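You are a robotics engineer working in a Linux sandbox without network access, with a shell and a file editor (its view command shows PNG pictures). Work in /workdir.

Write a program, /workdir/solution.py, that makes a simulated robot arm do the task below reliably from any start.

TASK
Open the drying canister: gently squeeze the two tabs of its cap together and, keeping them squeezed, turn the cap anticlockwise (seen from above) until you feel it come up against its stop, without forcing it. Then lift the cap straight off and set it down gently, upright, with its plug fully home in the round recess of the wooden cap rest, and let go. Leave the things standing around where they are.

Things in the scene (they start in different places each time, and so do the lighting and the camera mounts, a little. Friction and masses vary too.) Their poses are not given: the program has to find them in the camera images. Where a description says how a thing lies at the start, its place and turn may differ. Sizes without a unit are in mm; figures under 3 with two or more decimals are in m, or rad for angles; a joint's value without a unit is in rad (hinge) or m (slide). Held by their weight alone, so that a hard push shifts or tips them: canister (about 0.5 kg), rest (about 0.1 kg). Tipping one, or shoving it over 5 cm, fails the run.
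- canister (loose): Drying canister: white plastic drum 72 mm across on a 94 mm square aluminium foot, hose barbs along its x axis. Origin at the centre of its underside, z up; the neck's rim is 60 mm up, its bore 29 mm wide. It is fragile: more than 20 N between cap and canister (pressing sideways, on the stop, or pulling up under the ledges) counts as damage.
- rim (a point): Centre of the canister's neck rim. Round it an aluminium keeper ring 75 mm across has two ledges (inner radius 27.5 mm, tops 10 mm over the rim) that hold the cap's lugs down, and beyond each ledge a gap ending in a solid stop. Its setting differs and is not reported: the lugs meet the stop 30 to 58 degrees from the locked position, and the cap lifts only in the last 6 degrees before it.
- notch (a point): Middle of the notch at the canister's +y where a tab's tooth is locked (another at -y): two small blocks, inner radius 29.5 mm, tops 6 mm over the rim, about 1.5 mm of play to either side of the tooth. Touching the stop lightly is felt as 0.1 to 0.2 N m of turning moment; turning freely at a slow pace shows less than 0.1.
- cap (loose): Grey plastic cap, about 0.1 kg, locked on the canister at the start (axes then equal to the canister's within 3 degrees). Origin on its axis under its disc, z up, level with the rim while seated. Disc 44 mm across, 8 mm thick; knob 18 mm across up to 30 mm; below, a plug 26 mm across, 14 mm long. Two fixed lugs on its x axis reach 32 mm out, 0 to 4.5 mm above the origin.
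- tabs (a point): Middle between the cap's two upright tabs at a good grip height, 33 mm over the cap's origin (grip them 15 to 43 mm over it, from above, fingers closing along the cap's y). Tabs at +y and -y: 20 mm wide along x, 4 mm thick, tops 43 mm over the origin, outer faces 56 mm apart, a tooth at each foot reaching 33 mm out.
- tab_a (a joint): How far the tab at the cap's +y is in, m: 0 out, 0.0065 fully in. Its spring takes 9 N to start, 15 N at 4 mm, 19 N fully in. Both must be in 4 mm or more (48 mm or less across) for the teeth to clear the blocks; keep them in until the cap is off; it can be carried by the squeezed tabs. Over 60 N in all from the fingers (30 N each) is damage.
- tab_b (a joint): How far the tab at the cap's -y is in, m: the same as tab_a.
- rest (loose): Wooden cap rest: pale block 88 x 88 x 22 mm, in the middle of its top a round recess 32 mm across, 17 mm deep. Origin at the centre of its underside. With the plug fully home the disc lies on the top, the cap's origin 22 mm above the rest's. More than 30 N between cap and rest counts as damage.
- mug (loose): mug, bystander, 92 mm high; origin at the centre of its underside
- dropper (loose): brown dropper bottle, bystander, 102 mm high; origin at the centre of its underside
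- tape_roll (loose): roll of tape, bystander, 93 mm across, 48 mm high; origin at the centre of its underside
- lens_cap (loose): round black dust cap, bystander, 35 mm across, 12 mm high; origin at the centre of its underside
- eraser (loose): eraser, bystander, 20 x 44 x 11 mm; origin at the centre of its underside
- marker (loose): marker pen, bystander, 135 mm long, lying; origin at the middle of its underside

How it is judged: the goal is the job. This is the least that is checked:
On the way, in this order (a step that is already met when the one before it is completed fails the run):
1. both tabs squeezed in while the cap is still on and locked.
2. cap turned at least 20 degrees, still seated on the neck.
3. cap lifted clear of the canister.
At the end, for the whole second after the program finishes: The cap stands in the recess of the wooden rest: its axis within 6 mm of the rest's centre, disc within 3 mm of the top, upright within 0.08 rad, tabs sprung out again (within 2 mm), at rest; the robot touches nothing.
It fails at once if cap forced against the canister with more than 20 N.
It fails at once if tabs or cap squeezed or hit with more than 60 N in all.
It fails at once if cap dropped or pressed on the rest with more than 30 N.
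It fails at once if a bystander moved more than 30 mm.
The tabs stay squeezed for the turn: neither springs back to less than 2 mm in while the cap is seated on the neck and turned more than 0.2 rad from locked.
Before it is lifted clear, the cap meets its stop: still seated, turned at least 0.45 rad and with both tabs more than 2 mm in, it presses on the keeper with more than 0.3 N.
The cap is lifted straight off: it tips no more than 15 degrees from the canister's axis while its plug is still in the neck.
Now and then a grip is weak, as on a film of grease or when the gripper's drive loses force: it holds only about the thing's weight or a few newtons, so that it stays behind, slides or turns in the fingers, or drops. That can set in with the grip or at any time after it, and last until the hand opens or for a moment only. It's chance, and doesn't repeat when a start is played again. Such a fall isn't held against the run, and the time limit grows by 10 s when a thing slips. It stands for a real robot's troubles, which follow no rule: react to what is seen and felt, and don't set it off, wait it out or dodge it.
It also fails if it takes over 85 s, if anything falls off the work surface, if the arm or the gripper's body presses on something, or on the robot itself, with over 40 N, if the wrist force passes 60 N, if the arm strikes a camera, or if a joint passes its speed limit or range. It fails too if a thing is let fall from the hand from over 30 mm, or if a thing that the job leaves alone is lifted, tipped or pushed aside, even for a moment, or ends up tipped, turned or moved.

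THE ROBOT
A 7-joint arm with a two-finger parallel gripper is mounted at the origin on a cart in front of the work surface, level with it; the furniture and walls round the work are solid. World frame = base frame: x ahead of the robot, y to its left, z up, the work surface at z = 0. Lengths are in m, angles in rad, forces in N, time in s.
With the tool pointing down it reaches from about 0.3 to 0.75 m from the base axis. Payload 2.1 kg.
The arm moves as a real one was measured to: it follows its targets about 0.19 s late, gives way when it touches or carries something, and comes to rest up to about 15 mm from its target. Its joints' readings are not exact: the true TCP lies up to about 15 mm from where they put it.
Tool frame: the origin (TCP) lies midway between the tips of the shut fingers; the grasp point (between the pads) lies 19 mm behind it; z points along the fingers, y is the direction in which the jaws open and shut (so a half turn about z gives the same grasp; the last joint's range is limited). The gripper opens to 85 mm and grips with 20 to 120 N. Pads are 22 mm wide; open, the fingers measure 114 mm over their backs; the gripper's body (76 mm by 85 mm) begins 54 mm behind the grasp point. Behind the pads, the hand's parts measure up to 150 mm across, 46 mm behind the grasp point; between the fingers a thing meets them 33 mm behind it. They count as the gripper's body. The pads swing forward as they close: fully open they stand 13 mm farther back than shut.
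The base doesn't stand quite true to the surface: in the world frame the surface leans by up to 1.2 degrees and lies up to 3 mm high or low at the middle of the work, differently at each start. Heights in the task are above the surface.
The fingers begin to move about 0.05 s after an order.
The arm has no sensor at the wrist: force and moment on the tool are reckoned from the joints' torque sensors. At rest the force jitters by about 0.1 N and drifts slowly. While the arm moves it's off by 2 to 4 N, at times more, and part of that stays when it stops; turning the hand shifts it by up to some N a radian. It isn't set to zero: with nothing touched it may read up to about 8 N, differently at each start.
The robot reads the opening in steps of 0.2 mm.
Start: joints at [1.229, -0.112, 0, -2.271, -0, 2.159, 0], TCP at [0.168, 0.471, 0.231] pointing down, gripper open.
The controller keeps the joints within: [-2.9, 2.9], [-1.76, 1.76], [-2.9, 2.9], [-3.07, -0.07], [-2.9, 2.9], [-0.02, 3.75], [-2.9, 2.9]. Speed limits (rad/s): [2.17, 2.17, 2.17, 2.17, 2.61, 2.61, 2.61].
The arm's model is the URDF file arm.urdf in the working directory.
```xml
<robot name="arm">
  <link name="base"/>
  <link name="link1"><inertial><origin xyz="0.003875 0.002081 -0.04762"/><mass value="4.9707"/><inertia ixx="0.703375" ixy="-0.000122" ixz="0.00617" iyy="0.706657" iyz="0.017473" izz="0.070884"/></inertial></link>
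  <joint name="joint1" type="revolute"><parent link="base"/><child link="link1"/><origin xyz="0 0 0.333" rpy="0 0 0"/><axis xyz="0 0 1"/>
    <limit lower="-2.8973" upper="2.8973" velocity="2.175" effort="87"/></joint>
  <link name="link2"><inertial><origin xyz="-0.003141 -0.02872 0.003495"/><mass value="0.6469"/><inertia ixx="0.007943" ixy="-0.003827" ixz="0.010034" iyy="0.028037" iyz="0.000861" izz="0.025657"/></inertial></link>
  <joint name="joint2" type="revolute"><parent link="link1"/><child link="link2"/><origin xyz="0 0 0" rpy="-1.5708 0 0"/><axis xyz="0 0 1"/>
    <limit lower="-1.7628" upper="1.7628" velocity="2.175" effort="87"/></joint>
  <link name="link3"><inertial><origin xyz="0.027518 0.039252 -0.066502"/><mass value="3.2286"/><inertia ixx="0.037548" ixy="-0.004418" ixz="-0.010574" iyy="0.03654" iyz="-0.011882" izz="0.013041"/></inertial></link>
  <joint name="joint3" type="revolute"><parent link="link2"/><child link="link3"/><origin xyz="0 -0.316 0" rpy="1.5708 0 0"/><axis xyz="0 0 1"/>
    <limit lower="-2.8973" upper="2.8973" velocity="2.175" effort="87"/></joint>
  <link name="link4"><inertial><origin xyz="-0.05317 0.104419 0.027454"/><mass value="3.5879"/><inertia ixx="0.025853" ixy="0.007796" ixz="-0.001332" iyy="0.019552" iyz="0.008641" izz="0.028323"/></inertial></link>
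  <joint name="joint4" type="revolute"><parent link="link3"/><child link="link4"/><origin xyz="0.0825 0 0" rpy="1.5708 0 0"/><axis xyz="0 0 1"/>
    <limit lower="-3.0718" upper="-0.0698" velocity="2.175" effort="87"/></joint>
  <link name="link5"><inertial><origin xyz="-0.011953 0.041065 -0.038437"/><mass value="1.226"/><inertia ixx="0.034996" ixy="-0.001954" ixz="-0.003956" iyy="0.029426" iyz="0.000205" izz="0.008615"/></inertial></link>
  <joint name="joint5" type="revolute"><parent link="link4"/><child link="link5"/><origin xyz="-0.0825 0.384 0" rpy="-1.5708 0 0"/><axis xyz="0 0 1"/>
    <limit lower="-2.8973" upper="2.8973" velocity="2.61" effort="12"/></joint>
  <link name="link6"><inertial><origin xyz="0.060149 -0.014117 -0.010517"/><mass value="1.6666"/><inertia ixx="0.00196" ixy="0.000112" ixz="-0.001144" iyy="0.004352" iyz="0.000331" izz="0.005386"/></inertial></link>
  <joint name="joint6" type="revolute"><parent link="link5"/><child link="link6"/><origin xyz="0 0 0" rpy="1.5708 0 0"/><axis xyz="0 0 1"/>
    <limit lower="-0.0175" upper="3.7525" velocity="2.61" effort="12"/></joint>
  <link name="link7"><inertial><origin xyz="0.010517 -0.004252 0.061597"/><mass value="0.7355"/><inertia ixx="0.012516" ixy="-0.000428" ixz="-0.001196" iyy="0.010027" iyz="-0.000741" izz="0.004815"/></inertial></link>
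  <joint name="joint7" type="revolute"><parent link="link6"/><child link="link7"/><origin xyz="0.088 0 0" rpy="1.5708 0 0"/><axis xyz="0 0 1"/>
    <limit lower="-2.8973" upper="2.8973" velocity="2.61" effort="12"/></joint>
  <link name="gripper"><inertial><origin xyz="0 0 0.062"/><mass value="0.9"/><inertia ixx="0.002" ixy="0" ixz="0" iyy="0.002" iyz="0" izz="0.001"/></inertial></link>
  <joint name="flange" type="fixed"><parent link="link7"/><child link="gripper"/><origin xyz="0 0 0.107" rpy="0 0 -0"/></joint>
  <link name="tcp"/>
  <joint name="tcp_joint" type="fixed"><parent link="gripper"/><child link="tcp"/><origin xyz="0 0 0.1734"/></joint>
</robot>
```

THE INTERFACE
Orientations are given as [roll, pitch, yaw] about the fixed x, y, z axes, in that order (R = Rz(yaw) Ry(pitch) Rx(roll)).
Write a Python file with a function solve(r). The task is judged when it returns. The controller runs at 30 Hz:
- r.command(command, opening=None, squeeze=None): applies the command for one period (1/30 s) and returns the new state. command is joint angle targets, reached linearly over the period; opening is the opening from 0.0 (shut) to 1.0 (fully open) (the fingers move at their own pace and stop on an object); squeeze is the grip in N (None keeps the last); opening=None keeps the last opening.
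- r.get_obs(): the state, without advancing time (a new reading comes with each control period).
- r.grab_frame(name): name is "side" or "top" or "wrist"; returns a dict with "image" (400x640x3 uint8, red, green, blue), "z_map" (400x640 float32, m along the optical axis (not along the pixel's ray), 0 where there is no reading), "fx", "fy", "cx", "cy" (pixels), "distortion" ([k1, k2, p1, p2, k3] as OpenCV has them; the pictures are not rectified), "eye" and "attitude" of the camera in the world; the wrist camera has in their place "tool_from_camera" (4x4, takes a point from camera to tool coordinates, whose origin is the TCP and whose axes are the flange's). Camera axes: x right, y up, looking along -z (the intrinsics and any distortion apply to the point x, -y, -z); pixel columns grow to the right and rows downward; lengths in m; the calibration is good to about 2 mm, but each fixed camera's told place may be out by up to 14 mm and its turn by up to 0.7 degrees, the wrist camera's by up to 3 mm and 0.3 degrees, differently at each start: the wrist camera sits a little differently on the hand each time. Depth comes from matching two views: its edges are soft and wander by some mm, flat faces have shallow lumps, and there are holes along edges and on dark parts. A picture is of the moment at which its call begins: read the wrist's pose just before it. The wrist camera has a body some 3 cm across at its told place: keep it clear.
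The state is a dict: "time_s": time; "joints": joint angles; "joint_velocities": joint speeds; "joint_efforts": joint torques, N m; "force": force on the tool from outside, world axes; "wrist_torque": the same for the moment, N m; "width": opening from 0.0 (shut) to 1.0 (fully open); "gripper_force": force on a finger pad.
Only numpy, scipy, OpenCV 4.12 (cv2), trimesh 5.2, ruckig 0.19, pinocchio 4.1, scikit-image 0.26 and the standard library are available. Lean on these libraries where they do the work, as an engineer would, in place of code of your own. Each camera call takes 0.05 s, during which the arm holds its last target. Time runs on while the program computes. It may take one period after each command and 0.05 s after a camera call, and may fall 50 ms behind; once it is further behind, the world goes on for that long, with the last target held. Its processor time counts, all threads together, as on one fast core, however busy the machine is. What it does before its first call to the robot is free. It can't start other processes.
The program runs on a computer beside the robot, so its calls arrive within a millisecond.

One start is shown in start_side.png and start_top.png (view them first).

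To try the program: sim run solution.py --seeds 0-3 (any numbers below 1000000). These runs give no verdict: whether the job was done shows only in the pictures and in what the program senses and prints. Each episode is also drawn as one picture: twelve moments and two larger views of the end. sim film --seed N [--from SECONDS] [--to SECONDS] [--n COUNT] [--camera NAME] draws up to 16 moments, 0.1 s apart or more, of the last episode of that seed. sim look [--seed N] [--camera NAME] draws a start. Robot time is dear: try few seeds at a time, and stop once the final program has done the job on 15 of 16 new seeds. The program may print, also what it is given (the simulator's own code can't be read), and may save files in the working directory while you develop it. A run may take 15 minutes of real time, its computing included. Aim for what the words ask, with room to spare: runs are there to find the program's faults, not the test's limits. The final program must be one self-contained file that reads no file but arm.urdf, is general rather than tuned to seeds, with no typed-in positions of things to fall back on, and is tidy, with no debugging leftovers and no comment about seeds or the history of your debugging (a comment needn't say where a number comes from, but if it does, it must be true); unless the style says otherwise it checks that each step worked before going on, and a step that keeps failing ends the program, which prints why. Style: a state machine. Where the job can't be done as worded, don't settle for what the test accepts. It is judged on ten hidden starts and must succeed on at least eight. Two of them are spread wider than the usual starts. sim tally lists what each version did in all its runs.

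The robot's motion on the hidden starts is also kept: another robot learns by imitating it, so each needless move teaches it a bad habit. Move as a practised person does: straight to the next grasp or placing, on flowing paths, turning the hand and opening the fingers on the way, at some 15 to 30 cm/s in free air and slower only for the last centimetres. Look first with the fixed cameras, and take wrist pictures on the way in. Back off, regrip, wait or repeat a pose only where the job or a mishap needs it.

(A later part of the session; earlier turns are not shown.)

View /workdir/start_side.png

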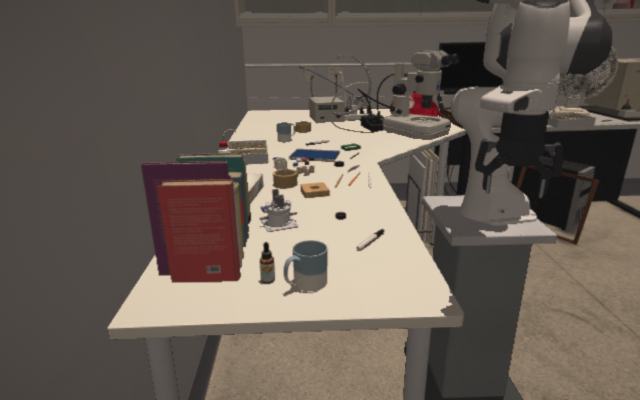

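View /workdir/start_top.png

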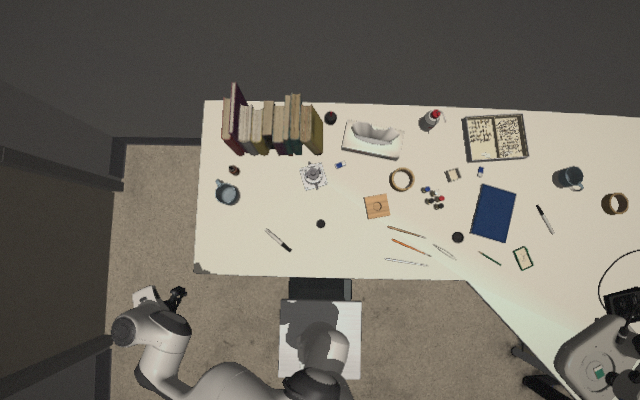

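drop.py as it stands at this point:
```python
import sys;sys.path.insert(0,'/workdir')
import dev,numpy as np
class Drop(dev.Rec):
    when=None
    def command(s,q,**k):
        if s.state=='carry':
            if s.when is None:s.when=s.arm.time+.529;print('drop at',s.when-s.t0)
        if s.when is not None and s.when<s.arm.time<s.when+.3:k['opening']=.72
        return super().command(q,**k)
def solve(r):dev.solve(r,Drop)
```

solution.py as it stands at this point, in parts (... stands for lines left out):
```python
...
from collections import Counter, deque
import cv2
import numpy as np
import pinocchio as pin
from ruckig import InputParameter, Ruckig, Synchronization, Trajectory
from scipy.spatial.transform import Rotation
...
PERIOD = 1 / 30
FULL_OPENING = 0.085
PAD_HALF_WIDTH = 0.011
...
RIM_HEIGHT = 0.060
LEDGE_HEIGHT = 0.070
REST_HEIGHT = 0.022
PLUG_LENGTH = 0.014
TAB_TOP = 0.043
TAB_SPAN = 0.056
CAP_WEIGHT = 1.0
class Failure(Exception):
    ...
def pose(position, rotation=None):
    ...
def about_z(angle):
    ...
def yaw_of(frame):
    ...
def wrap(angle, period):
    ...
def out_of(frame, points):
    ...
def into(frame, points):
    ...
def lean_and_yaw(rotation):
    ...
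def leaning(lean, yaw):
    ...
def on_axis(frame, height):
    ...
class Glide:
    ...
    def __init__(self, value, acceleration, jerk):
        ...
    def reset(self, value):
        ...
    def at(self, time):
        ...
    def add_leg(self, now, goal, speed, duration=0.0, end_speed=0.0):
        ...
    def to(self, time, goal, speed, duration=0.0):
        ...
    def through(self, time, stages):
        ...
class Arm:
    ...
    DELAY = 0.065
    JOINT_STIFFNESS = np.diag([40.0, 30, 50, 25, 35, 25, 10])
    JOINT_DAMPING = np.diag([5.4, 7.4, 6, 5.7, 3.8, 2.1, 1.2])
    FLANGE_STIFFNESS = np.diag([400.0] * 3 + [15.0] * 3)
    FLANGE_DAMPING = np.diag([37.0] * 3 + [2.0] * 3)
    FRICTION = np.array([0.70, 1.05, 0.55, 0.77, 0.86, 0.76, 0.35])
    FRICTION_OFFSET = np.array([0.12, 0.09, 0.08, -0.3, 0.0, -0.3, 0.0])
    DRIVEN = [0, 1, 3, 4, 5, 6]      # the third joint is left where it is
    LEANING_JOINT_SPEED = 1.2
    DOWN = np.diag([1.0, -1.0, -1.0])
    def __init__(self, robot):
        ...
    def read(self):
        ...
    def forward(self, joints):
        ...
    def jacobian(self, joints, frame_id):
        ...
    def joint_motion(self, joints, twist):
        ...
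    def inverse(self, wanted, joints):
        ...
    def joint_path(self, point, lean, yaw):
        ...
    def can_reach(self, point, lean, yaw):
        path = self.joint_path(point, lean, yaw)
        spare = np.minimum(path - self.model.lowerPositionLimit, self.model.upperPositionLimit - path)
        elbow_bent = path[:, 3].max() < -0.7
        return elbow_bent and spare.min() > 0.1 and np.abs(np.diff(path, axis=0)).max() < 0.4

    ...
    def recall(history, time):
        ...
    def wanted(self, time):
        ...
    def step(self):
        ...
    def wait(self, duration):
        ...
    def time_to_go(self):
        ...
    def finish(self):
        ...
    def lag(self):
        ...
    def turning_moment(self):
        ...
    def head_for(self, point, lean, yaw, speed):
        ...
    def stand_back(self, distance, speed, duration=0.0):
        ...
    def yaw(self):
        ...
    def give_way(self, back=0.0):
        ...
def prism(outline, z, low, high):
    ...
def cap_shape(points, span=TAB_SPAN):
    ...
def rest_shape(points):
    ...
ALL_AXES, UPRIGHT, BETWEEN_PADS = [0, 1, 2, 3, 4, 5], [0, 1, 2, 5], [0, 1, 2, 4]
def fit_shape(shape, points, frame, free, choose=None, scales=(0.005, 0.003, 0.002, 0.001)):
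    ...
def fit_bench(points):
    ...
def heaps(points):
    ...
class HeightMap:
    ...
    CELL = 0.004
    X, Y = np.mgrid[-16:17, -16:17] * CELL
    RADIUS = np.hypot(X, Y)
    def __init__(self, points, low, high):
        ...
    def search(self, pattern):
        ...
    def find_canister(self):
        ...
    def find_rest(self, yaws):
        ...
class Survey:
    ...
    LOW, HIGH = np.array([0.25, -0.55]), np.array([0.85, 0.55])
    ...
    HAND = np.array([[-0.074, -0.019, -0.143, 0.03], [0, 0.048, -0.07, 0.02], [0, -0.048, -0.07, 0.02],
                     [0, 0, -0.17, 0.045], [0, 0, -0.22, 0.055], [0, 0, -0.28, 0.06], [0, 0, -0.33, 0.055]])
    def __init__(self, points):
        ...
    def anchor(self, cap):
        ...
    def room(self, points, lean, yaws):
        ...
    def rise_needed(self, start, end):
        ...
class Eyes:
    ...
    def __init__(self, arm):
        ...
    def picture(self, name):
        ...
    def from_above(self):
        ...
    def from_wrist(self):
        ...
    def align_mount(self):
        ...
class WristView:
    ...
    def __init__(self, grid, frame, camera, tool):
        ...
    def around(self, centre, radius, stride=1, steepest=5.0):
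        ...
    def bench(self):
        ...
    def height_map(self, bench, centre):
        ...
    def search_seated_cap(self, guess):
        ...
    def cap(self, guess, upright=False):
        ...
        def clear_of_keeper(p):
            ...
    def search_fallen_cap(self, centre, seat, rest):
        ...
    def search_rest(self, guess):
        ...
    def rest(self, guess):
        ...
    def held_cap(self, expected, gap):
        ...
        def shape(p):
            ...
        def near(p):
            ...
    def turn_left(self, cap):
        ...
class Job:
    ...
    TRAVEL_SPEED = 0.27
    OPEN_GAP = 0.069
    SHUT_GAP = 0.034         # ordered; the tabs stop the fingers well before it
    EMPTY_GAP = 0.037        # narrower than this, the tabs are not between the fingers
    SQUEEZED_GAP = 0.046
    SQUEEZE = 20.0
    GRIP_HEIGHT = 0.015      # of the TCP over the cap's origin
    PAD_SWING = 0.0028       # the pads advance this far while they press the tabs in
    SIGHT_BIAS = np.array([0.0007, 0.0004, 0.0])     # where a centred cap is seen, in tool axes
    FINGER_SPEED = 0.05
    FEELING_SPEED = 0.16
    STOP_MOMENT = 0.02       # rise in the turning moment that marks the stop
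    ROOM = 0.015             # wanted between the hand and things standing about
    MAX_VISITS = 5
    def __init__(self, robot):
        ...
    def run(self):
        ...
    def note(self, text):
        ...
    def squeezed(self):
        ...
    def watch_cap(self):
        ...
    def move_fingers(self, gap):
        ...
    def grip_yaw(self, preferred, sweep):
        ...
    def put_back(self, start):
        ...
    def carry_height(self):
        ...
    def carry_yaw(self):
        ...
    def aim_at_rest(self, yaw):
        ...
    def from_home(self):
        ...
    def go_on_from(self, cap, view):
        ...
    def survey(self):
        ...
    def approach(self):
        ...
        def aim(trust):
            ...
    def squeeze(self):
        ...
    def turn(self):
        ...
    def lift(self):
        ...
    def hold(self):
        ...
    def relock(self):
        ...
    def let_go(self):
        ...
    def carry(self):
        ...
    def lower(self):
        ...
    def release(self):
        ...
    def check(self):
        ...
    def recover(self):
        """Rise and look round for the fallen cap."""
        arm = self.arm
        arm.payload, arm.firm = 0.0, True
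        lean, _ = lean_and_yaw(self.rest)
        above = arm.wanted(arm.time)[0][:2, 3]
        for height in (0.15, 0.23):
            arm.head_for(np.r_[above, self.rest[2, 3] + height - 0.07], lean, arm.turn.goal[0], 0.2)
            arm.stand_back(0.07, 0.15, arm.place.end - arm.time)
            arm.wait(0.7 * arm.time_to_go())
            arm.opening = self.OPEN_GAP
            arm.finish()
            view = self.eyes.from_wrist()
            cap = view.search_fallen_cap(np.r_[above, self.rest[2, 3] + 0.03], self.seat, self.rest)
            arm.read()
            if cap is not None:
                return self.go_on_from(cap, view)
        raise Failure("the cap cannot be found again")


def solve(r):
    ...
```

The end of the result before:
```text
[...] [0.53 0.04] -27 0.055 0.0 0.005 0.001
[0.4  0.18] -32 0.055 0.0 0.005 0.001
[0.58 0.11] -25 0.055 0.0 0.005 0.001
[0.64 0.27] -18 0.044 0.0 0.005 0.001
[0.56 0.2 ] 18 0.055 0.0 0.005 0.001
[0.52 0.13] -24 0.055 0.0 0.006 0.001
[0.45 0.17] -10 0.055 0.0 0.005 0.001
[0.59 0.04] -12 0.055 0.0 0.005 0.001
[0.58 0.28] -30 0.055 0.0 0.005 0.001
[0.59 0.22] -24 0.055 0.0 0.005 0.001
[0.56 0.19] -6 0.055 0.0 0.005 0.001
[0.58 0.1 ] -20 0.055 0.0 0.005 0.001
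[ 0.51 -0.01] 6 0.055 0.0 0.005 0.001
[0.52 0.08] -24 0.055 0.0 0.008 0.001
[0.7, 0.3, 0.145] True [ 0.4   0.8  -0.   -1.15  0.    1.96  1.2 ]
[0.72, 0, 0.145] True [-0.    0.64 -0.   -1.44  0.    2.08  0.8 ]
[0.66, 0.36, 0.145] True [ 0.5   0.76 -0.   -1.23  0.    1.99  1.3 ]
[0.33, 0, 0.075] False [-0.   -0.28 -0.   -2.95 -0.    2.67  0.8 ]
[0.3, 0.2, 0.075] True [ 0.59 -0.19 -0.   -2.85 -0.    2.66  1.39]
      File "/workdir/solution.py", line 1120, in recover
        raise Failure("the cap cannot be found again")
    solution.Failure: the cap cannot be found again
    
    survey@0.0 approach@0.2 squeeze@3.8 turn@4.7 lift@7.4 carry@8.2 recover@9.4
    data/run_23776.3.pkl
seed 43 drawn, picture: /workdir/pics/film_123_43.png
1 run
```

```bash
cd /workdir; sed -i 's/spare.min() > 0.1/spare.min() > 0.04/' part1.py; cat part1.py part2.py part3.py > solution.py; wc -l part?.py; grep -n -E '^(class|def)|^    def' solution.py | awk '{print $2,$3}' | sort | uniq -d; cat part2.py | sed -n '28,400p'
```

View /workdir/pics/film_123_43.png

```text
  317 part1.py
  369 part2.py
  441 part3.py
 1127 total
def __init__(self,

# The axes along which a fit may move a thing: x, y, z, then turns about them.
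ALL_AXES, UPRIGHT, BETWEEN_PADS = [0, 1, 2, 3, 4, 5], [0, 1, 2, 5], [0, 1, 2, 4]


def fit_shape(shape, points, frame, free, choose=None, scales=(0.005, 0.003, 0.002, 0.001)):
    """Move `frame` along its `free` axes until the shape lies on the points that `choose` keeps.
    Returns the frame and, in it, the points that are on the shape."""
    nudges = np.vstack([np.zeros(3), 1e-4 * np.eye(3)])
    damping = np.diag([1.0, 1.0, 1.0, 4e-4, 4e-4, 4e-4])[np.ix_(free, free)]
    for scale in np.repeat(scales, 3):
        local = into(frame, points)
        if choose is not None:
            local = local[choose(local)]
        distances = shape((local + nudges[:, None]).reshape(-1, 3)).reshape(4, -1)
        normals = (distances[1:] - distances[0]).T / 1e-4
        jacobian = np.hstack([normals, np.cross(local, normals)])[:, free]
        weighted = jacobian.T / (1 + (distances[0] / scale) ** 2) ** 2
        move = np.zeros(6)
        move[free] = np.linalg.solve(weighted @ jacobian + damping, weighted @ distances[0])
        frame = frame @ pose(move[:3], pin.exp3(move[3:]))
    return frame, local[np.abs(distances[0]) < 0.0015]


# ------------------------------------------------------------------ seeing

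def fit_bench(points):
    """A frame lying on the work surface, found among points near z = 0."""
    points = points[np.abs(points[:, 2]) < 0.05]
    if len(points) < 200:
        return None
    basis = np.c_[points[:, :2], np.ones(len(points))]
    plane = np.array([0.0, 0.0, np.median(points[:, 2])])
    for band in (0.02, 0.01, 0.006, 0.004, 0.003):
        near = np.abs(points[:, 2] - basis @ plane) < band
        plane = np.linalg.lstsq(basis[near], points[near, 2], rcond=None)[0]
    return pose([0.0, 0.0, plane[2]], pin.exp3(np.array([plane[1], -plane[0], 0.0])))


def heaps(points):
    """Splits points into groups that stand apart as seen from above."""
    if len(points) == 0:
        return []
    cells = tuple(((points[:, :2] - points[:, :2].min(axis=0)) / 0.003).astype(int).T)
    taken = np.zeros([axis.max() + 1 for axis in cells], np.uint8)
    taken[cells] = 1
    count, labels = cv2.connectedComponents(cv2.dilate(taken, np.ones((5, 5), np.uint8)))
    return [points[labels[cells] == label] for label in range(1, count)]


class HeightMap:
    """Heights over a rectangle of the bench, searched for patterns of (area, lowest, highest)."""

    CELL = 0.004
    X, Y = np.mgrid[-16:17, -16:17] * CELL
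    RADIUS = np.hypot(X, Y)

    def __init__(self, points, low, high):
        self.low = np.asarray(low)
        size = tuple(np.ceil((high - self.low) / self.CELL).astype(int))
        cells = np.floor((points[:, :2] - self.low) / self.CELL).astype(int)
        inside = np.all((cells >= 0) & (cells < size), axis=1)
        self.height = np.full(size, -1.0)
        np.maximum.at(self.height, tuple(cells[inside].T), points[inside, 2])
        self.seen = (self.height > -1.0).astype(np.float32)

    def search(self, pattern):
        """The best match as (score from 0 to 1, place)."""
        score = 0.0
        for area, lowest, highest in pattern:
            area = area.astype(np.float32)
            right = ((self.height > lowest) & (self.height < highest)).astype(np.float32)
            hits, seen = (cv2.filter2D(m, -1, area, borderType=cv2.BORDER_CONSTANT) for m in (right, self.seen))
            score = score + hits / np.maximum(seen, 0.4 * area.sum()) / len(pattern)
        score = cv2.blur(score, (3, 3))
        cell = np.unravel_index(score.argmax(), score.shape)
        return float(score[cell]), self.low + (np.array(cell) + 0.5) * self.CELL

    def find_canister(self):
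        r = self.RADIUS
        return self.search([(r < 0.016, 0.06, 0.11),
                            ((r > 0.016) & (r < 0.034), 0.052, 0.11),
                            ((r > 0.046) & (r < 0.06), -0.01, 0.03)])

    def find_rest(self, yaws):
        """The best match as (score, place, yaw)."""
        matches = []
        for yaw in yaws:
            c, s = np.cos(yaw), np.sin(yaw)
            square = np.maximum(np.abs(c * self.X + s * self.Y), np.abs(c * self.Y - s * self.X))
            matches.append((*self.search([(self.RADIUS < 0.011, -0.005, 0.016),
                                          ((self.RADIUS > 0.02) & (square < 0.04), 0.014, 0.031),
                                          ((square > 0.05) & (square < 0.06), -0.01, 0.011)]), yaw))
        return max(matches, key=lambda match: match[0])


class Survey:
    """The top camera's rough plan of the bench: the cap, the rest and all that stands up."""

    LOW, HIGH = np.array([0.25, -0.55]), np.array([0.85, 0.55])
    # Balls (x, y, z, radius) in the tool frame round the camera, the knuckles and the wrist.
    HAND = np.array([[-0.074, -0.019, -0.143, 0.03], [0, 0.048, -0.07, 0.02], [0, -0.048, -0.07, 0.02],
                     [0, 0, -0.17, 0.045], [0, 0, -0.22, 0.055], [0, 0, -0.28, 0.06], [0, 0, -0.33, 0.055]])

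    def __init__(self, points):
        points = points[np.all((points[:, :2] > self.LOW) & (points[:, :2] < self.HIGH), axis=1)]
        bench = fit_bench(points[::5])
        if bench is None:
            raise Failure("the top camera does not see the bench")
        points = into(bench, points)
        heights = HeightMap(points, self.LOW, self.HIGH)
        canister_score, canister = heights.find_canister()
        rest_score, rest, rest_yaw = heights.find_rest(np.radians(np.arange(-45, 45, 15)))
        if min(canister_score, rest_score) < 0.75:
            raise Failure("the top camera does not see both the canister and the rest")

        spokes = (points[:, :2] - canister) @ [1, 1j]
        spokes -= spokes[(np.abs(spokes) < 0.045) & (points[:, 2] > 0.045)].mean()
        ring = (np.abs(spokes) > 0.017) & (np.abs(spokes) < 0.033)
        tab_heights = np.clip(points[ring, 2] - 0.075, 0, 0.03)
        cap_yaw = np.angle(-np.sum(np.sign(spokes[ring]) ** 2 * tab_heights)) / 2
        self.cap = pose([*canister, RIM_HEIGHT], about_z(cap_yaw))
        self.rest = pose([*rest, 0.0], about_z(rest_yaw))
        points[np.abs(spokes) < 0.048, 2] = LEDGE_HEIGHT
        self.obstacles = points[points[:, 2] > 0.012]

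    def anchor(self, cap):
        """Shift and lean the plan so that its cap is where the wrist camera found it."""
        rotation = leaning(lean_and_yaw(cap)[0], 0.0)
        change = pose(cap[:3, 3] - rotation @ self.cap[:3, 3], rotation)
        self.cap, self.rest = change @ self.cap, change @ self.rest
        self.obstacles = out_of(change, self.obstacles)

    def room(self, points, lean, yaws):
        """The least space round the hand with its tip at these points and yaws."""
        room = 1.0
        for point, yaw in zip(points, yaws):
            balls = out_of(pose(point, leaning(lean, yaw) @ Arm.DOWN), self.HAND[:, :3])
            offsets = balls[:, None] - self.obstacles[::3]
            offsets[..., 2] = np.maximum(offsets[..., 2], 0)
            distances = np.minimum(np.linalg.norm(offsets, axis=2).min(axis=1), into(self.rest, balls)[:, 2])
            room = min(room, np.min(distances - self.HAND[:, 3]))
        return round(room, 3)

    def rise_needed(self, start, end):
        """How far above the line from start to end the cap's plug clears all under it."""
        way = (end - start)[:2]
        share = np.clip((self.obstacles - start)[:, :2] @ way / max(way @ way, 1e-6), 0, 1)
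        offsets = self.obstacles - start - share[:, None] * (end - start)
        under = np.hypot(offsets[:, 0], offsets[:, 1]) < 0.045
        return np.max(offsets[under, 2], initial=0.0) + PLUG_LENGTH


class Eyes:
    """Turns depth pictures into points."""

    def __init__(self, arm):
        self.arm = arm
        self.rays = {}
        self.mount_shift = np.zeros(3)

    def picture(self, name):
        """A grid of points in the camera's frame, and the picture they come from."""
        frame = self.arm.robot.grab_frame(name)
        depth = frame["z_map"]
        if name not in self.rays:
            matrix = np.array([[frame["fx"], 0, frame["cx"]], [0, frame["fy"], frame["cy"]], [0, 0, 1]])
            pixels = np.indices(depth.shape, np.float32)[::-1].reshape(2, -1).T[:, None]
            x, y = cv2.undistortPoints(pixels, matrix, np.asarray(frame["distortion"]))[:, 0].T
            self.rays[name] = np.stack([x, -y, -np.ones_like(x)], -1).reshape(*depth.shape, 3)
        return self.rays[name] * depth[..., None], frame

    def from_above(self):
        grid, frame = self.picture("top")
        camera = pose(frame["eye"], Rotation.from_euler("xyz", frame["attitude"]).as_matrix())
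        return out_of(camera, grid[frame["z_map"] > 0])

    def from_wrist(self):
        self.arm.read()
        tool = self.arm.tool
        grid, frame = self.picture("wrist")
        camera = tool @ pose(self.mount_shift) @ frame["tool_from_camera"]
        return WristView(grid, frame, camera, tool)

    def align_mount(self):
        """Correct the wrist camera's place by where it sees the faces of the open pads."""
        view = self.from_wrist()
        points = into(view.tool, view.around(on_axis(view.tool, -0.03), 0.06, 1, 12.0))
        x, y, z = points[(points[:, 2] > -0.044) & (points[:, 2] < -0.02)].T
        half = self.arm.gap / 2
        inner = (np.abs(x) < 0.005) & (np.abs(y - half) < 0.006)
        if inner.sum() < 50:
            return
        dy = np.median(y[inner]) - half
        edge = (np.abs(np.abs(y - dy) - half - 0.003) < 0.0015) & (np.abs(x + PAD_HALF_WIDTH) < 0.006)
        if edge.sum() >= 30:
            self.mount_shift -= [np.median(x[edge]) + PAD_HALF_WIDTH, dy, 0.0]


class WristView:
    """One wrist picture, and the things found in it. All poses are in the world frame."""

    def __init__(self, grid, frame, camera, tool):
        self.grid, self.frame, self.camera, self.tool = grid, frame, camera, tool

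    def around(self, centre, radius, stride=1, steepest=5.0):
        """Points near `centre`, without those smeared along the line of sight at edges."""
        frame = self.frame
        x, y, z = into(self.camera, centre)
        scale = frame["fx"] / max(-z, 0.05)
        row, column, reach = frame["cy"] - y * scale, frame["cx"] + x * scale, 1.3 * radius * scale
        window = tuple(slice(max(int(m - reach), 0), max(int(m + reach), 0)) for m in (row, column))
        depth = frame["z_map"][window]
        if min(depth.shape) < 3:
            return np.empty((0, 3))
        slope = np.hypot(*np.gradient(depth)) * frame["fx"]
        good = (slope < steepest * depth)[::stride, ::stride]
        points = out_of(self.camera, self.grid[window][::stride, ::stride][good])
        return points[np.sum((points - centre) ** 2, axis=1) < radius ** 2]

    def bench(self):
        return fit_bench(out_of(self.camera, self.grid[::8, ::8].reshape(-1, 3)))

    def height_map(self, bench, centre):
        points = into(bench, self.around(centre, 0.14, 2))
        middle = into(bench, centre)[:2]
        return HeightMap(points[points[:, 2] < 0.115], middle - 0.12, middle + 0.12)

    def search_seated_cap(self, guess):
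        """The cap on the canister, which may be some centimetres from `guess`."""
        bench = self.bench()
        if bench is None:
            return None
        score, place = self.height_map(bench, guess).find_canister()
        cap = bench @ pose([*place, RIM_HEIGHT])
        x, y, z = into(cap, self.around(on_axis(cap, 0.03), 0.04)).T
        tabs = (z > 0.034) & (z < 0.05) & (np.hypot(x, y) > 0.015)
        if score < 0.75 or tabs.sum() < 10:
            return None
        yaw = np.angle(np.sum((x + 1j * y)[tabs] ** 2)) / 2 - np.pi / 2
        cap = self.cap(cap @ pose(0.0, about_z(yaw)), upright=True)
        return None if cap is None else self.cap(cap, upright=True)

    def cap(self, guess, upright=False):
        """The cap close to the pose `guess`; if `upright`, it keeps the lean of `guess`."""
        points = self.around(on_axis(guess, 0.02), 0.042)
        points = points[::1 + len(points) // 2500]

        def clear_of_keeper(p):
            radius = np.hypot(p[:, 0], p[:, 1])
            return ((radius < 0.025) & (p[:, 2] > 0.002)) | ((radius < 0.032) & (p[:, 2] > 0.016))

        cap, hits = fit_shape(cap_shape, points, guess, UPRIGHT if upright else ALL_AXES, clear_of_keeper)
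        tabs = np.sum((hits[:, 2] > 0.02) & (np.abs(hits[:, 1]) > 0.02))
        fits = len(hits) > 0.6 * clear_of_keeper(into(cap, points)).sum()
        return cap if fits and len(hits) > 120 and tabs > 15 else None

    def search_fallen_cap(self, centre, seat, rest):
        """The cap lying any way up to about 60 degrees from upright, somewhere round `centre`."""
        bench = self.bench()
        if bench is None:
            return None
        points = self.around(centre, 0.2, 2)
        x, y, z = into(seat, points).T
        on_canister = (np.hypot(x, y) < 0.043) & (z < 0.013)
        points = into(bench, points[~on_canister & (rest_shape(into(rest, points)) > 0.004)])
        points = points[(points[:, 2] > 0.014) & (points[:, 2] < 0.12)]
        leans = [np.zeros(2)] + [0.8 * np.array([np.cos(a), np.sin(a)]) for a in np.arange(8) * np.pi / 4]
        turns = [leaning(lean, yaw) for lean in leans for yaw in np.arange(4) * np.pi / 4]
        best, best_share = None, 0.55
        for heap in heaps(points):
            if len(heap) < 60 or heap[:, 2].max() < 0.03 or not 0.035 < np.ptp(heap[:, :2], axis=0).max() < 0.11:
                continue
            heap = heap[::1 + len(heap) // 200]
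            for turn in turns:
                guess = pose(np.median(heap, axis=0) - 0.016 * turn[:, 2], turn)
                cap, hits = fit_shape(cap_shape, heap, guess, ALL_AXES, scales=(0.012, 0.006, 0.003, 0.002))
                sides = hits[hits[:, 2] > 0.015, 1]
                if min(np.sum(sides > 0.02), np.sum(sides < -0.02)) > 2 and len(hits) / len(heap) > best_share:
                    best, best_share = cap, len(hits) / len(heap)
        return None if best is None else self.cap(bench @ best)

    def search_rest(self, guess):
        """The rest, with its recess in plain view; it may be some centimetres from `guess`."""
        bench = self.bench()
        if bench is None:
            return None
        yaws = yaw_of(guess) + np.array([0, -0.4, 0.4])
        score, place, yaw = self.height_map(bench, guess[:3, 3]).find_rest(yaws)
        rest = self.rest(bench @ pose([*place, 0.0], about_z(yaw))) if score > 0.75 else None
        if rest is None:
            return None
        x, y, z = into(rest, self.around(on_axis(rest, 0.012), 0.025)).T
        return rest if np.sum((np.hypot(x, y) < 0.017) & (z > 0.002) & (z < 0.018)) > 40 else None

    def rest(self, guess):
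        """The rest close to the pose `guess`."""
        seen = self.around(on_axis(guess, 0.015), 0.07, steepest=12.0)
        x, y, z = into(guess, seen).T
        plain = (np.abs(z - REST_HEIGHT) < 0.002) & (np.hypot(x, y) > 0.022) & (np.maximum(abs(x), abs(y)) < 0.036)
        points = seen[(z > 0.004) & (z < 0.026) & (~plain | (np.arange(len(z)) % 8 == 0))]
        points = points[::1 + len(points) // 2500]
        rest, hits = fit_shape(rest_shape, points, guess, UPRIGHT, lambda p: p[:, 2] > 0.006)
        edges = np.sum(np.abs(hits[:, :2]) > 0.042, axis=0)
        x, y, z = into(rest, seen).T
        within = (np.maximum(abs(x), abs(y)) < 0.041) & (np.hypot(x, y) > 0.02)
        solid = np.sum(within & (z < 0.015)) < 0.02 * within.sum()
        return rest if solid and len(hits) > max(200, 0.65 * len(points)) and edges.min() > 20 else None

    def held_cap(self, expected, gap):
        """The cap between the fingers, in the tool frame; it may have slid from `expected`."""
        points = into(self.tool, self.around(on_axis(self.tool, 0.015), 0.045))
        x, y, z = points.T
        points = points[(np.abs(y) < min(gap / 2 - 0.002, 0.02)) & (np.abs(x) < 0.03)]
        points = points[::1 + len(points) // 2000]

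        def shape(p):
            return cap_shape(p, gap)

        def near(p):
            return (p[:, 2] > 0.002) & (np.abs(p[:, 0]) < 0.026)

        slides = [pose([0, 0, slide]) @ expected for slide in np.arange(-0.006, 0.025, 0.002)]
        guess = max(slides, key=lambda cap: np.sum(np.abs(shape(into(cap, points[::3]))) < 0.002))
        cap, hits = fit_shape(shape, points, guess, BETWEEN_PADS, near, (0.003, 0.002, 0.001))
        knob = np.sum((hits[:, 2] > 0.027) & (np.hypot(hits[:, 0], hits[:, 1]) < 0.01))
        return cap if len(hits) > 200 and knob > 30 else None

    def turn_left(self, cap):
        """How far the seated cap has yet to turn to its stop, judged by the keeper's outline."""
        x, y, z = into(cap, self.around(on_axis(cap, 0.005), 0.04)).T
        radius, bearing = np.hypot(x, y), np.degrees(np.arctan2(y, x))
        ring = (radius > 0.030) & (radius < 0.036) & (z > -0.003) & (z < 0.013)
        ring &= (x * into(cap, self.camera[:3, 3])[0] > 0) & (np.abs(wrap(bearing, 180)) < 72)
        turns = np.arange(-8, 70, 0.5)
        ahead = wrap(bearing[ring] - turns[:, None], 180)
        tall = ((ahead > -62) & (ahead < -14)) | ((ahead > 7) & (ahead < 12.5))
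        agreement = np.sum(tall == (z[ring] > 0.008), axis=1)
        if ring.sum() < 200 or agreement.max() < 0.85 * ring.sum():
            return None
        return np.radians(turns[agreement.argmax()])
```

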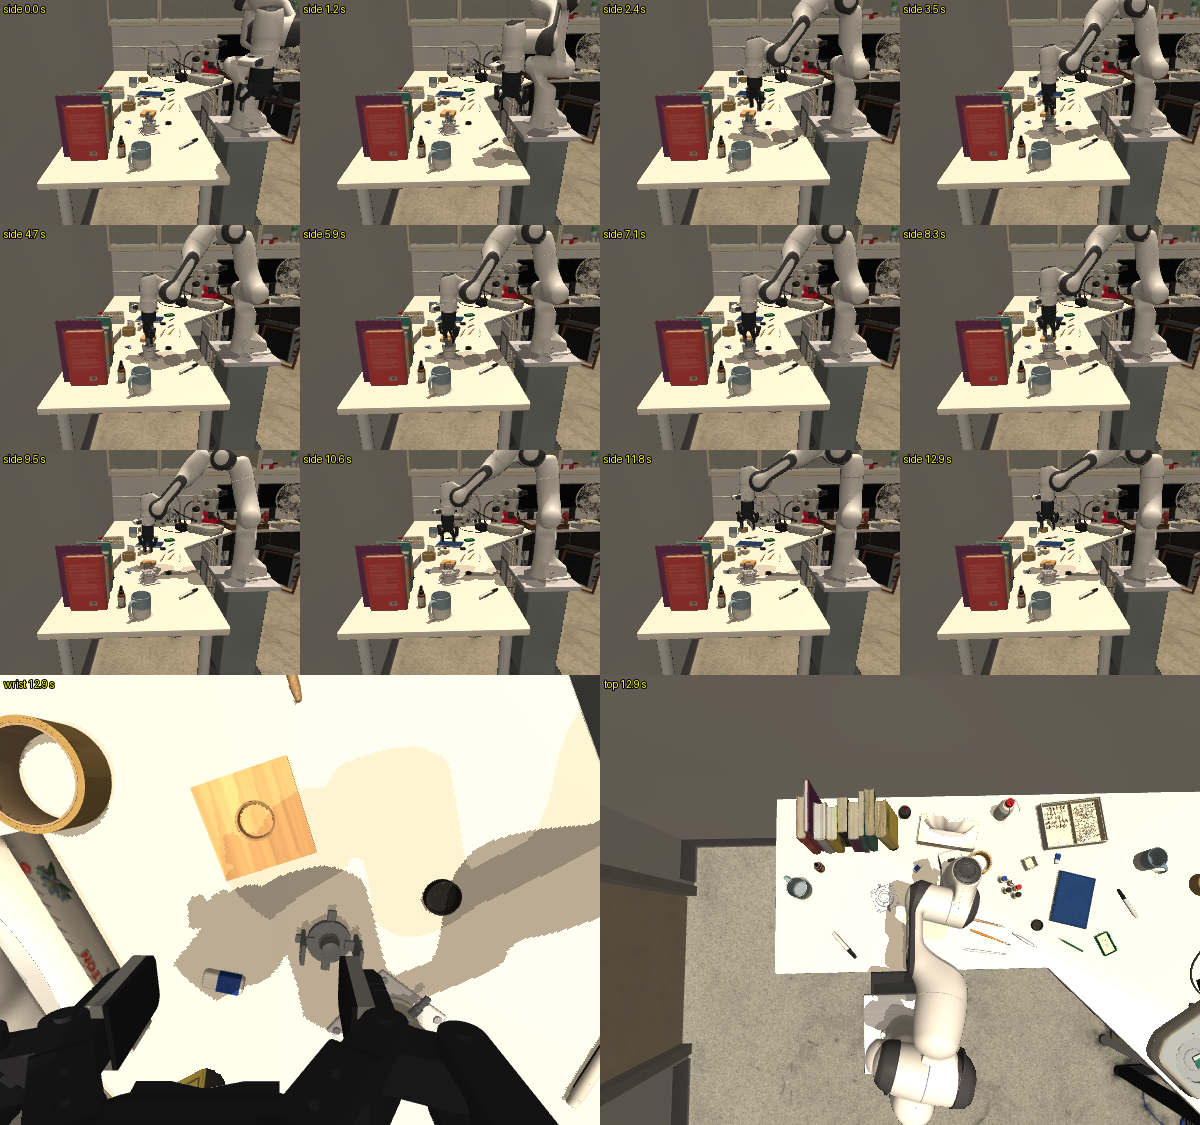

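```bash
cd /workdir; python - <<'E'
def rep(a,b):
    global s
    assert a in s,a
    s=s.replace(a,b)
s=open('part3.py').read()
rep('''        """Rise and look round for the fallen cap."""''','''        """Rise and look for the fallen cap, some way back along the path it was carried."""''')
rep('''        above = arm.wanted(arm.time)[0][:2, 3]
        for height in (0.15, 0.23):
''','''        here = arm.tool[:2, 3]
        way = self.seat[:2, 3] - here
        for height, distance in ((0.15, 0.04), (0.22, 0.12)):
            above = here + way * distance / max(np.linalg.norm(way), distance)
''')
open('part3.py','w').write(s)
s=open('part2.py').read()
rep('''        x, y, z = points.T
        points = points[(np.abs(y) < min(gap / 2 - 0.002, 0.02)) & (np.abs(x) < 0.03)]''','''        points = points[np.all(np.abs(points[:, :2]) < [0.03, min(gap / 2 - 0.002, 0.02)], axis=1)]''')
rep('''        tall = ((ahead''','''        # Bearings from a lug that is at its stop, in degrees: the ledge behind it, the stop ahead.
        tall = ((ahead''')
open('part2.py','w').write(s)
E
cat part1.py part2.py part3.py > solution.py; sed -i 's/=s.arm.time+.529/=s.arm.time+.56/' drop.py; sim run drop.py --seeds 43-43 | tail -8; grep -n -i -E 'seed|print|debug' solution.py; awk 'length>120' solution.py
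```

```bash
cd /workdir; for s in 227-231 235-235 238-239 300-307; do sim run solution.py --seeds $s; done | grep -v printed
```

```text
      6.9 s  stop felt at 36 degrees
    drop at 0.5600000000000005
      9.4 s  the cap has dropped
     20.8 s  done: the cap stands in the rest
    survey@0.0 approach@0.2 squeeze@3.8 turn@4.7 lift@7.4 carry@8.2 recover@9.4 approach@10.7 squeeze@13.3 lift@14.2 carry@15.0 lower@17.4 release@19.2 check@20.8
    data/run_23852.0.pkl
seed 43 drawn, picture: /workdir/pics/film_124_43.png
1 run
737:        print(f"{self.arm.time:5.1f} s  {text}")
1129:        print(f"Stopped: {failure}.")
```

```text
seed 227: ran (14.05 s, 0.12 s of it while the program computed)
  peaks (forces smoothed over 0.04 s; joint_speed as a share of its limit): {'wrist_N': 4.39, 'joint_speed': 0.26}
      6.4 s  stop felt at 42 degrees
     12.7 s  done: the cap stands in the rest
seed 228: ran (14.29 s, 0.12 s of it while the program computed)
  peaks (forces smoothed over 0.04 s; joint_speed as a share of its limit): {'wrist_N': 4.18, 'joint_speed': 0.28}
      7.3 s  stop felt at 47 degrees
     12.9 s  done: the cap stands in the rest
seed 229: ran (14.71 s, 0.11 s of it while the program computed)
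  peaks (forces smoothed over 0.04 s; joint_speed as a share of its limit): {'wrist_N': 4.02, 'joint_speed': 0.32}
      6.9 s  stop felt at 48 degrees
     13.4 s  done: the cap stands in the rest
seed 230: ran (14.36 s, 0.12 s of it while the program computed)
  peaks (forces smoothed over 0.04 s; joint_speed as a share of its limit): {'wrist_N': 4.07, 'joint_speed': 0.32}
      7.0 s  stop felt at 52 degrees
     13.0 s  done: the cap stands in the rest
seed 231: ran (14.31 s, 0.11 s of it while the program computed)
  peaks (forces smoothed over 0.04 s; joint_speed as a share of its limit): {'wrist_N': 4.31, 'joint_speed': 0.32}
      6.1 s  stop felt at 35 degrees
     13.0 s  done: the cap stands in the rest
seed 227 drawn, picture: /workdir/pics/film_129_227.png
seed 228 drawn, picture: /workdir/pics/film_129_228.png
seed 229 drawn, picture: /workdir/pics/film_129_229.png
seed 230 drawn, picture: /workdir/pics/film_129_230.png
seed 231 drawn, picture: /workdir/pics/film_129_231.png
5 run
seed 235: ran (14.82 s, 0.11 s of it while the program computed)
  peaks (forces smoothed over 0.04 s; joint_speed as a share of its limit): {'wrist_N': 4.11, 'joint_speed': 0.39}
      8.0 s  stop felt at 58 degrees
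     13.5 s  done: the cap stands in the rest
seed 235 drawn, picture: /workdir/pics/film_130_235.png
1 run
seed 238: ran (14.72 s, 0.12 s of it while the program computed)
  peaks (forces smoothed over 0.04 s; joint_speed as a share of its limit): {'wrist_N': 4.73, 'joint_speed': 0.25}
      6.9 s  stop felt at 59 degrees
     13.4 s  done: the cap stands in the rest
seed 239: ran (14.43 s, 0.12 s of it while the program computed)
  peaks (forces smoothed over 0.04 s; joint_speed as a share of its limit): {'wrist_N': 4.81, 'joint_speed': 0.29}
      6.8 s  stop felt at 33 degrees
     13.1 s  done: the cap stands in the rest
seed 238 drawn, picture: /workdir/pics/film_132_238.png
seed 239 drawn, picture: /workdir/pics/film_132_239.png
2 run
seed 300: ran (14.58 s, 0.13 s of it while the program computed)
  peaks (forces smoothed over 0.04 s; joint_speed as a share of its limit): {'wrist_N': 4.54, 'joint_speed': 0.29}
      7.4 s  stop felt at 55 degrees
     13.2 s  done: the cap stands in the rest
seed 301: ran (15.02 s, 0.12 s of it while the program computed)
  peaks (forces smoothed over 0.04 s; joint_speed as a share of its limit): {'wrist_N': 3.74, 'joint_speed': 0.35}
      7.9 s  stop felt at 58 degrees
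     13.7 s  done: the cap stands in the rest
seed 302: ran (14.12 s, 0.13 s of it while the program computed)
  peaks (forces smoothed over 0.04 s; joint_speed as a share of its limit): {'wrist_N': 4.35, 'joint_speed': 0.27}
      6.3 s  stop felt at 38 degrees
     12.8 s  done: the cap stands in the rest
seed 303: ran (14.8 s, 0.12 s of it while the program computed)
  peaks (forces smoothed over 0.04 s; joint_speed as a share of its limit): {'wrist_N': 3.9, 'joint_speed': 0.29}
      7.2 s  stop felt at 57 degrees
     13.4 s  done: the cap stands in the rest
seed 304: ran (13.99 s, 0.11 s of it while the program computed)
  peaks (forces smoothed over 0.04 s; joint_speed as a share of its limit): {'wrist_N': 4.8, 'joint_speed': 0.26}
      6.5 s  stop felt at 41 degrees
     12.6 s  done: the cap stands in the rest
seed 305: ran (13.94 s, 0.11 s of it while the program computed)
  peaks (forces smoothed over 0.04 s; joint_speed as a share of its limit): {'wrist_N': 4.39, 'joint_speed': 0.26}
      6.5 s  stop felt at 39 degrees
     12.6 s  done: the cap stands in the rest
seed 306: ran (14.22 s, 0.12 s of it while the program computed)
  peaks (forces smoothed over 0.04 s; joint_speed as a share of its limit): {'wrist_N': 4.77, 'joint_speed': 0.27}
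      6.8 s  stop felt at 41 degrees
     12.9 s  done: the cap stands in the rest
seed 307: ran (14.56 s, 0.12 s of it while the program computed)
  peaks (forces smoothed over 0.04 s; joint_speed as a share of its limit): {'wrist_N': 4.06, 'joint_speed': 0.26}
      6.9 s  stop felt at 42 degrees
     13.2 s  done: the cap stands in the rest
seed 300 drawn, picture: /workdir/pics/film_140_300.png
seed 301 drawn, picture: /workdir/pics/film_140_301.png
seed 302 drawn, picture: /workdir/pics/film_140_302.png
seed 303 drawn, picture: /workdir/pics/film_140_303.png
seed 304 drawn, picture: /workdir/pics/film_140_304.png
seed 305 drawn, picture: /workdir/pics/film_140_305.png
seed 306 drawn, picture: /workdir/pics/film_140_306.png
seed 307 drawn, picture: /workdir/pics/film_140_307.png
8 run
```

```bash
cd /workdir; python - <<'E'
import cv2,numpy as np,glob
f=[p for k in (129,130,132,140) for p in sorted(glob.glob(f'pics/film_{k}_*.png'))]
a=[cv2.imread(p) for p in f]
w=[cv2.resize(np.hstack([x[755:1035,130:390],cv2.resize(x[790:1000,790:1000],(280,280))]),None,fx=.88,fy=.88) for x in a]
cv2.imwrite('m.png',np.vstack([np.hstack(w[i:i+4]) for i in range(0,16,4)]))
E
sim tally solution.py; mkdir -p dev; mv part?.py t?.py t1?.py t_*.py probe?.py ident*.py grab.py fuzz.py gs.py pl.py plot.py prof.py ortho.py lib0.py kin.py core.py coarse.py stay.py drive.py drop.py dev.py dev/; rm -rf old data __pycache__; ls
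```

View /workdir/m.png

```text
versions 1-2: 24 runs
version 3, probe1.py: 2 runs, on seeds 0-1; peak wrist force 1 N, highest fall 0 mm, largest shift of a thing to be left alone 0 mm
version 4, probe2.py: 2 runs, on seeds 2-3; peak wrist force 1 N, highest fall 0 mm, largest shift of a thing to be left alone 0 mm
version 5, dev.py: 18 runs, on seeds 0-17; peak wrist force 6 N, highest fall 0 mm, largest shift of a thing to be left alone 0 mm
version 6, drop.py: 8 runs, on seeds 18-25; peak wrist force 6 N, highest fall 54 mm, largest shift of a thing to be left alone 0 mm
version 7, stay.py: 4 runs, on seeds 26-27,40; peak wrist force 11 N, highest fall 1 mm, largest shift of a thing to be left alone 0 mm
version 8, drive.py: 2 runs, on seeds 28,41; peak wrist force 4 N, highest fall 0 mm, largest shift of a thing to be left alone 0 mm
version 9, drop.py: 10 runs, on seeds 29-34,42-45; peak wrist force 114 N, highest fall 62 mm, largest shift of a thing to be left alone 36 mm
version 10, dev.py: 12 runs, on seeds 100-111; peak wrist force 7 N, highest fall 0 mm, largest shift of a thing to be left alone 0 mm
version 11, grab.py: 40 runs, on seeds 200-239; peak wrist force 0 N, highest fall 0 mm, largest shift of a thing to be left alone 0 mm
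version 12, drop.py: 1 runs, on seeds 43; peak wrist force 4 N, highest fall 53 mm, largest shift of a thing to be left alone 0 mm
version 13, drop.py: 1 runs, on seeds 43; peak wrist force 4 N, highest fall 45 mm, largest shift of a thing to be left alone 0 mm
version 14, solution.py as it stands: 16 runs, on seeds 227-231,235,238-239,300-307; peak wrist force 5 N, highest fall 0 mm, largest shift of a thing to be left alone 0 mm
arm.urdf
dev
m.png
m0.png
m1.png
m2.png
pics
solution.py
start_side.png
start_top.png
```

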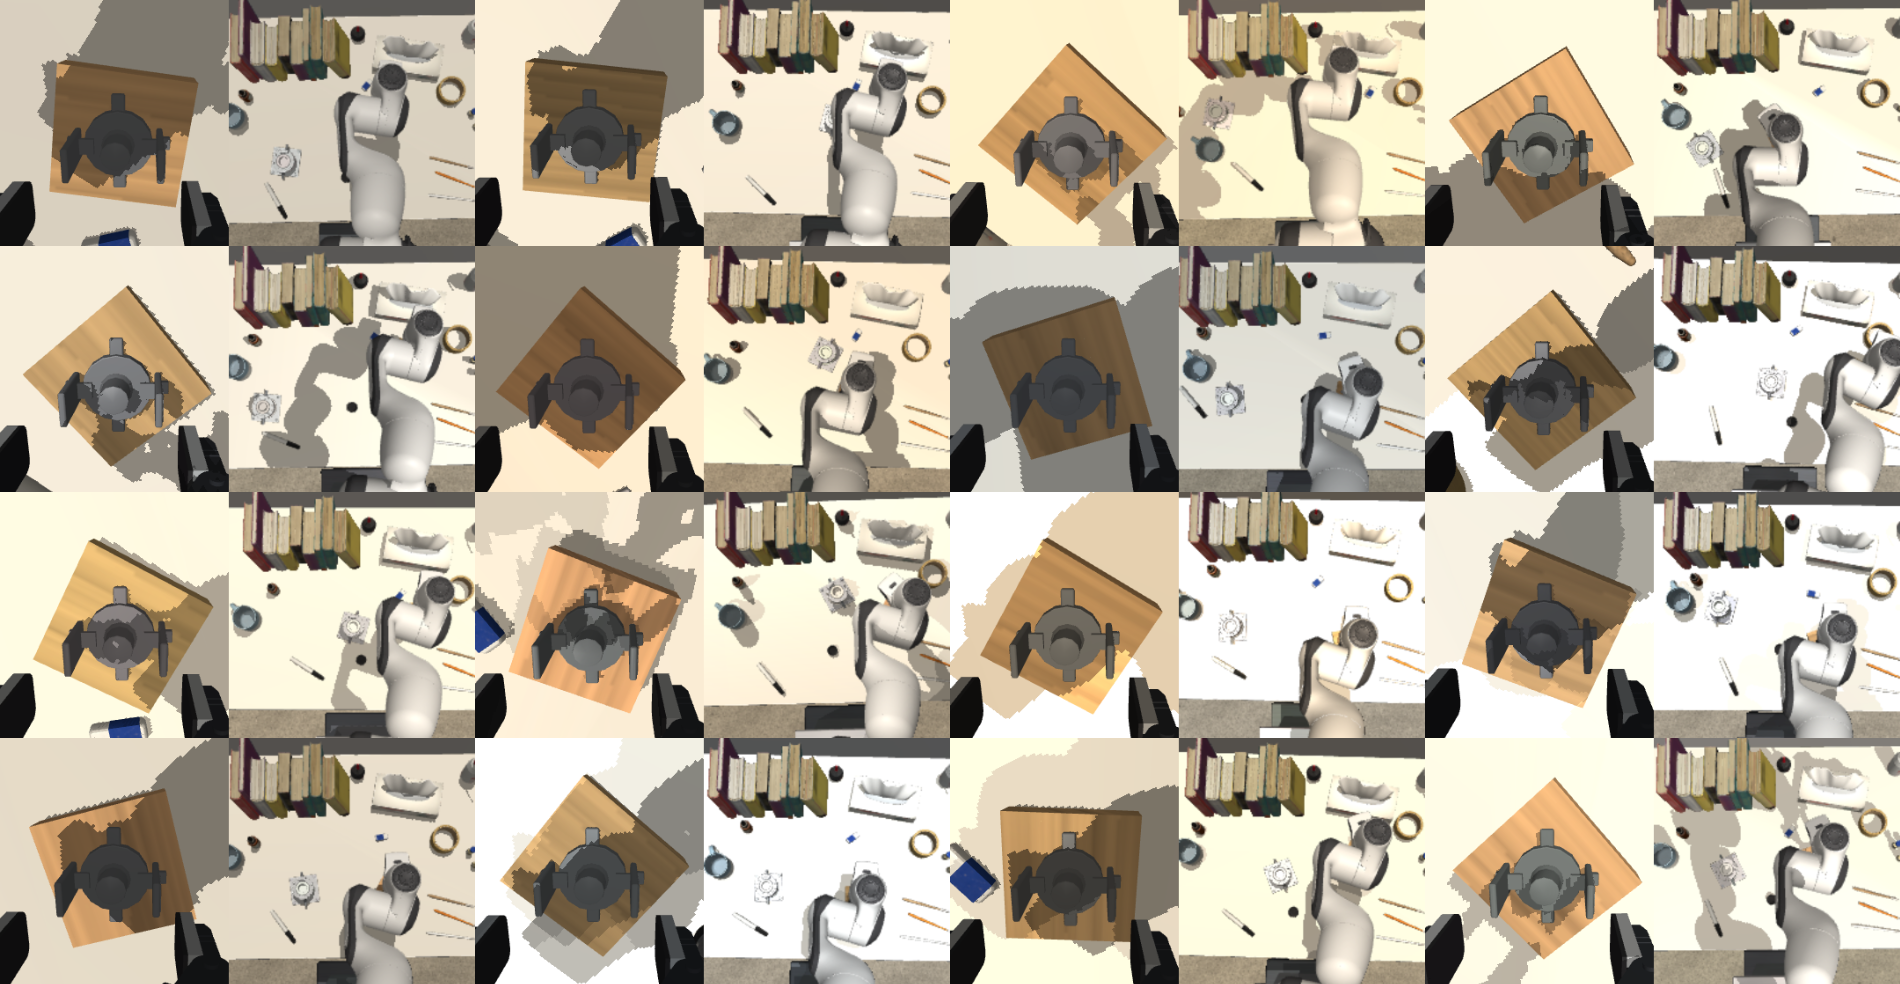

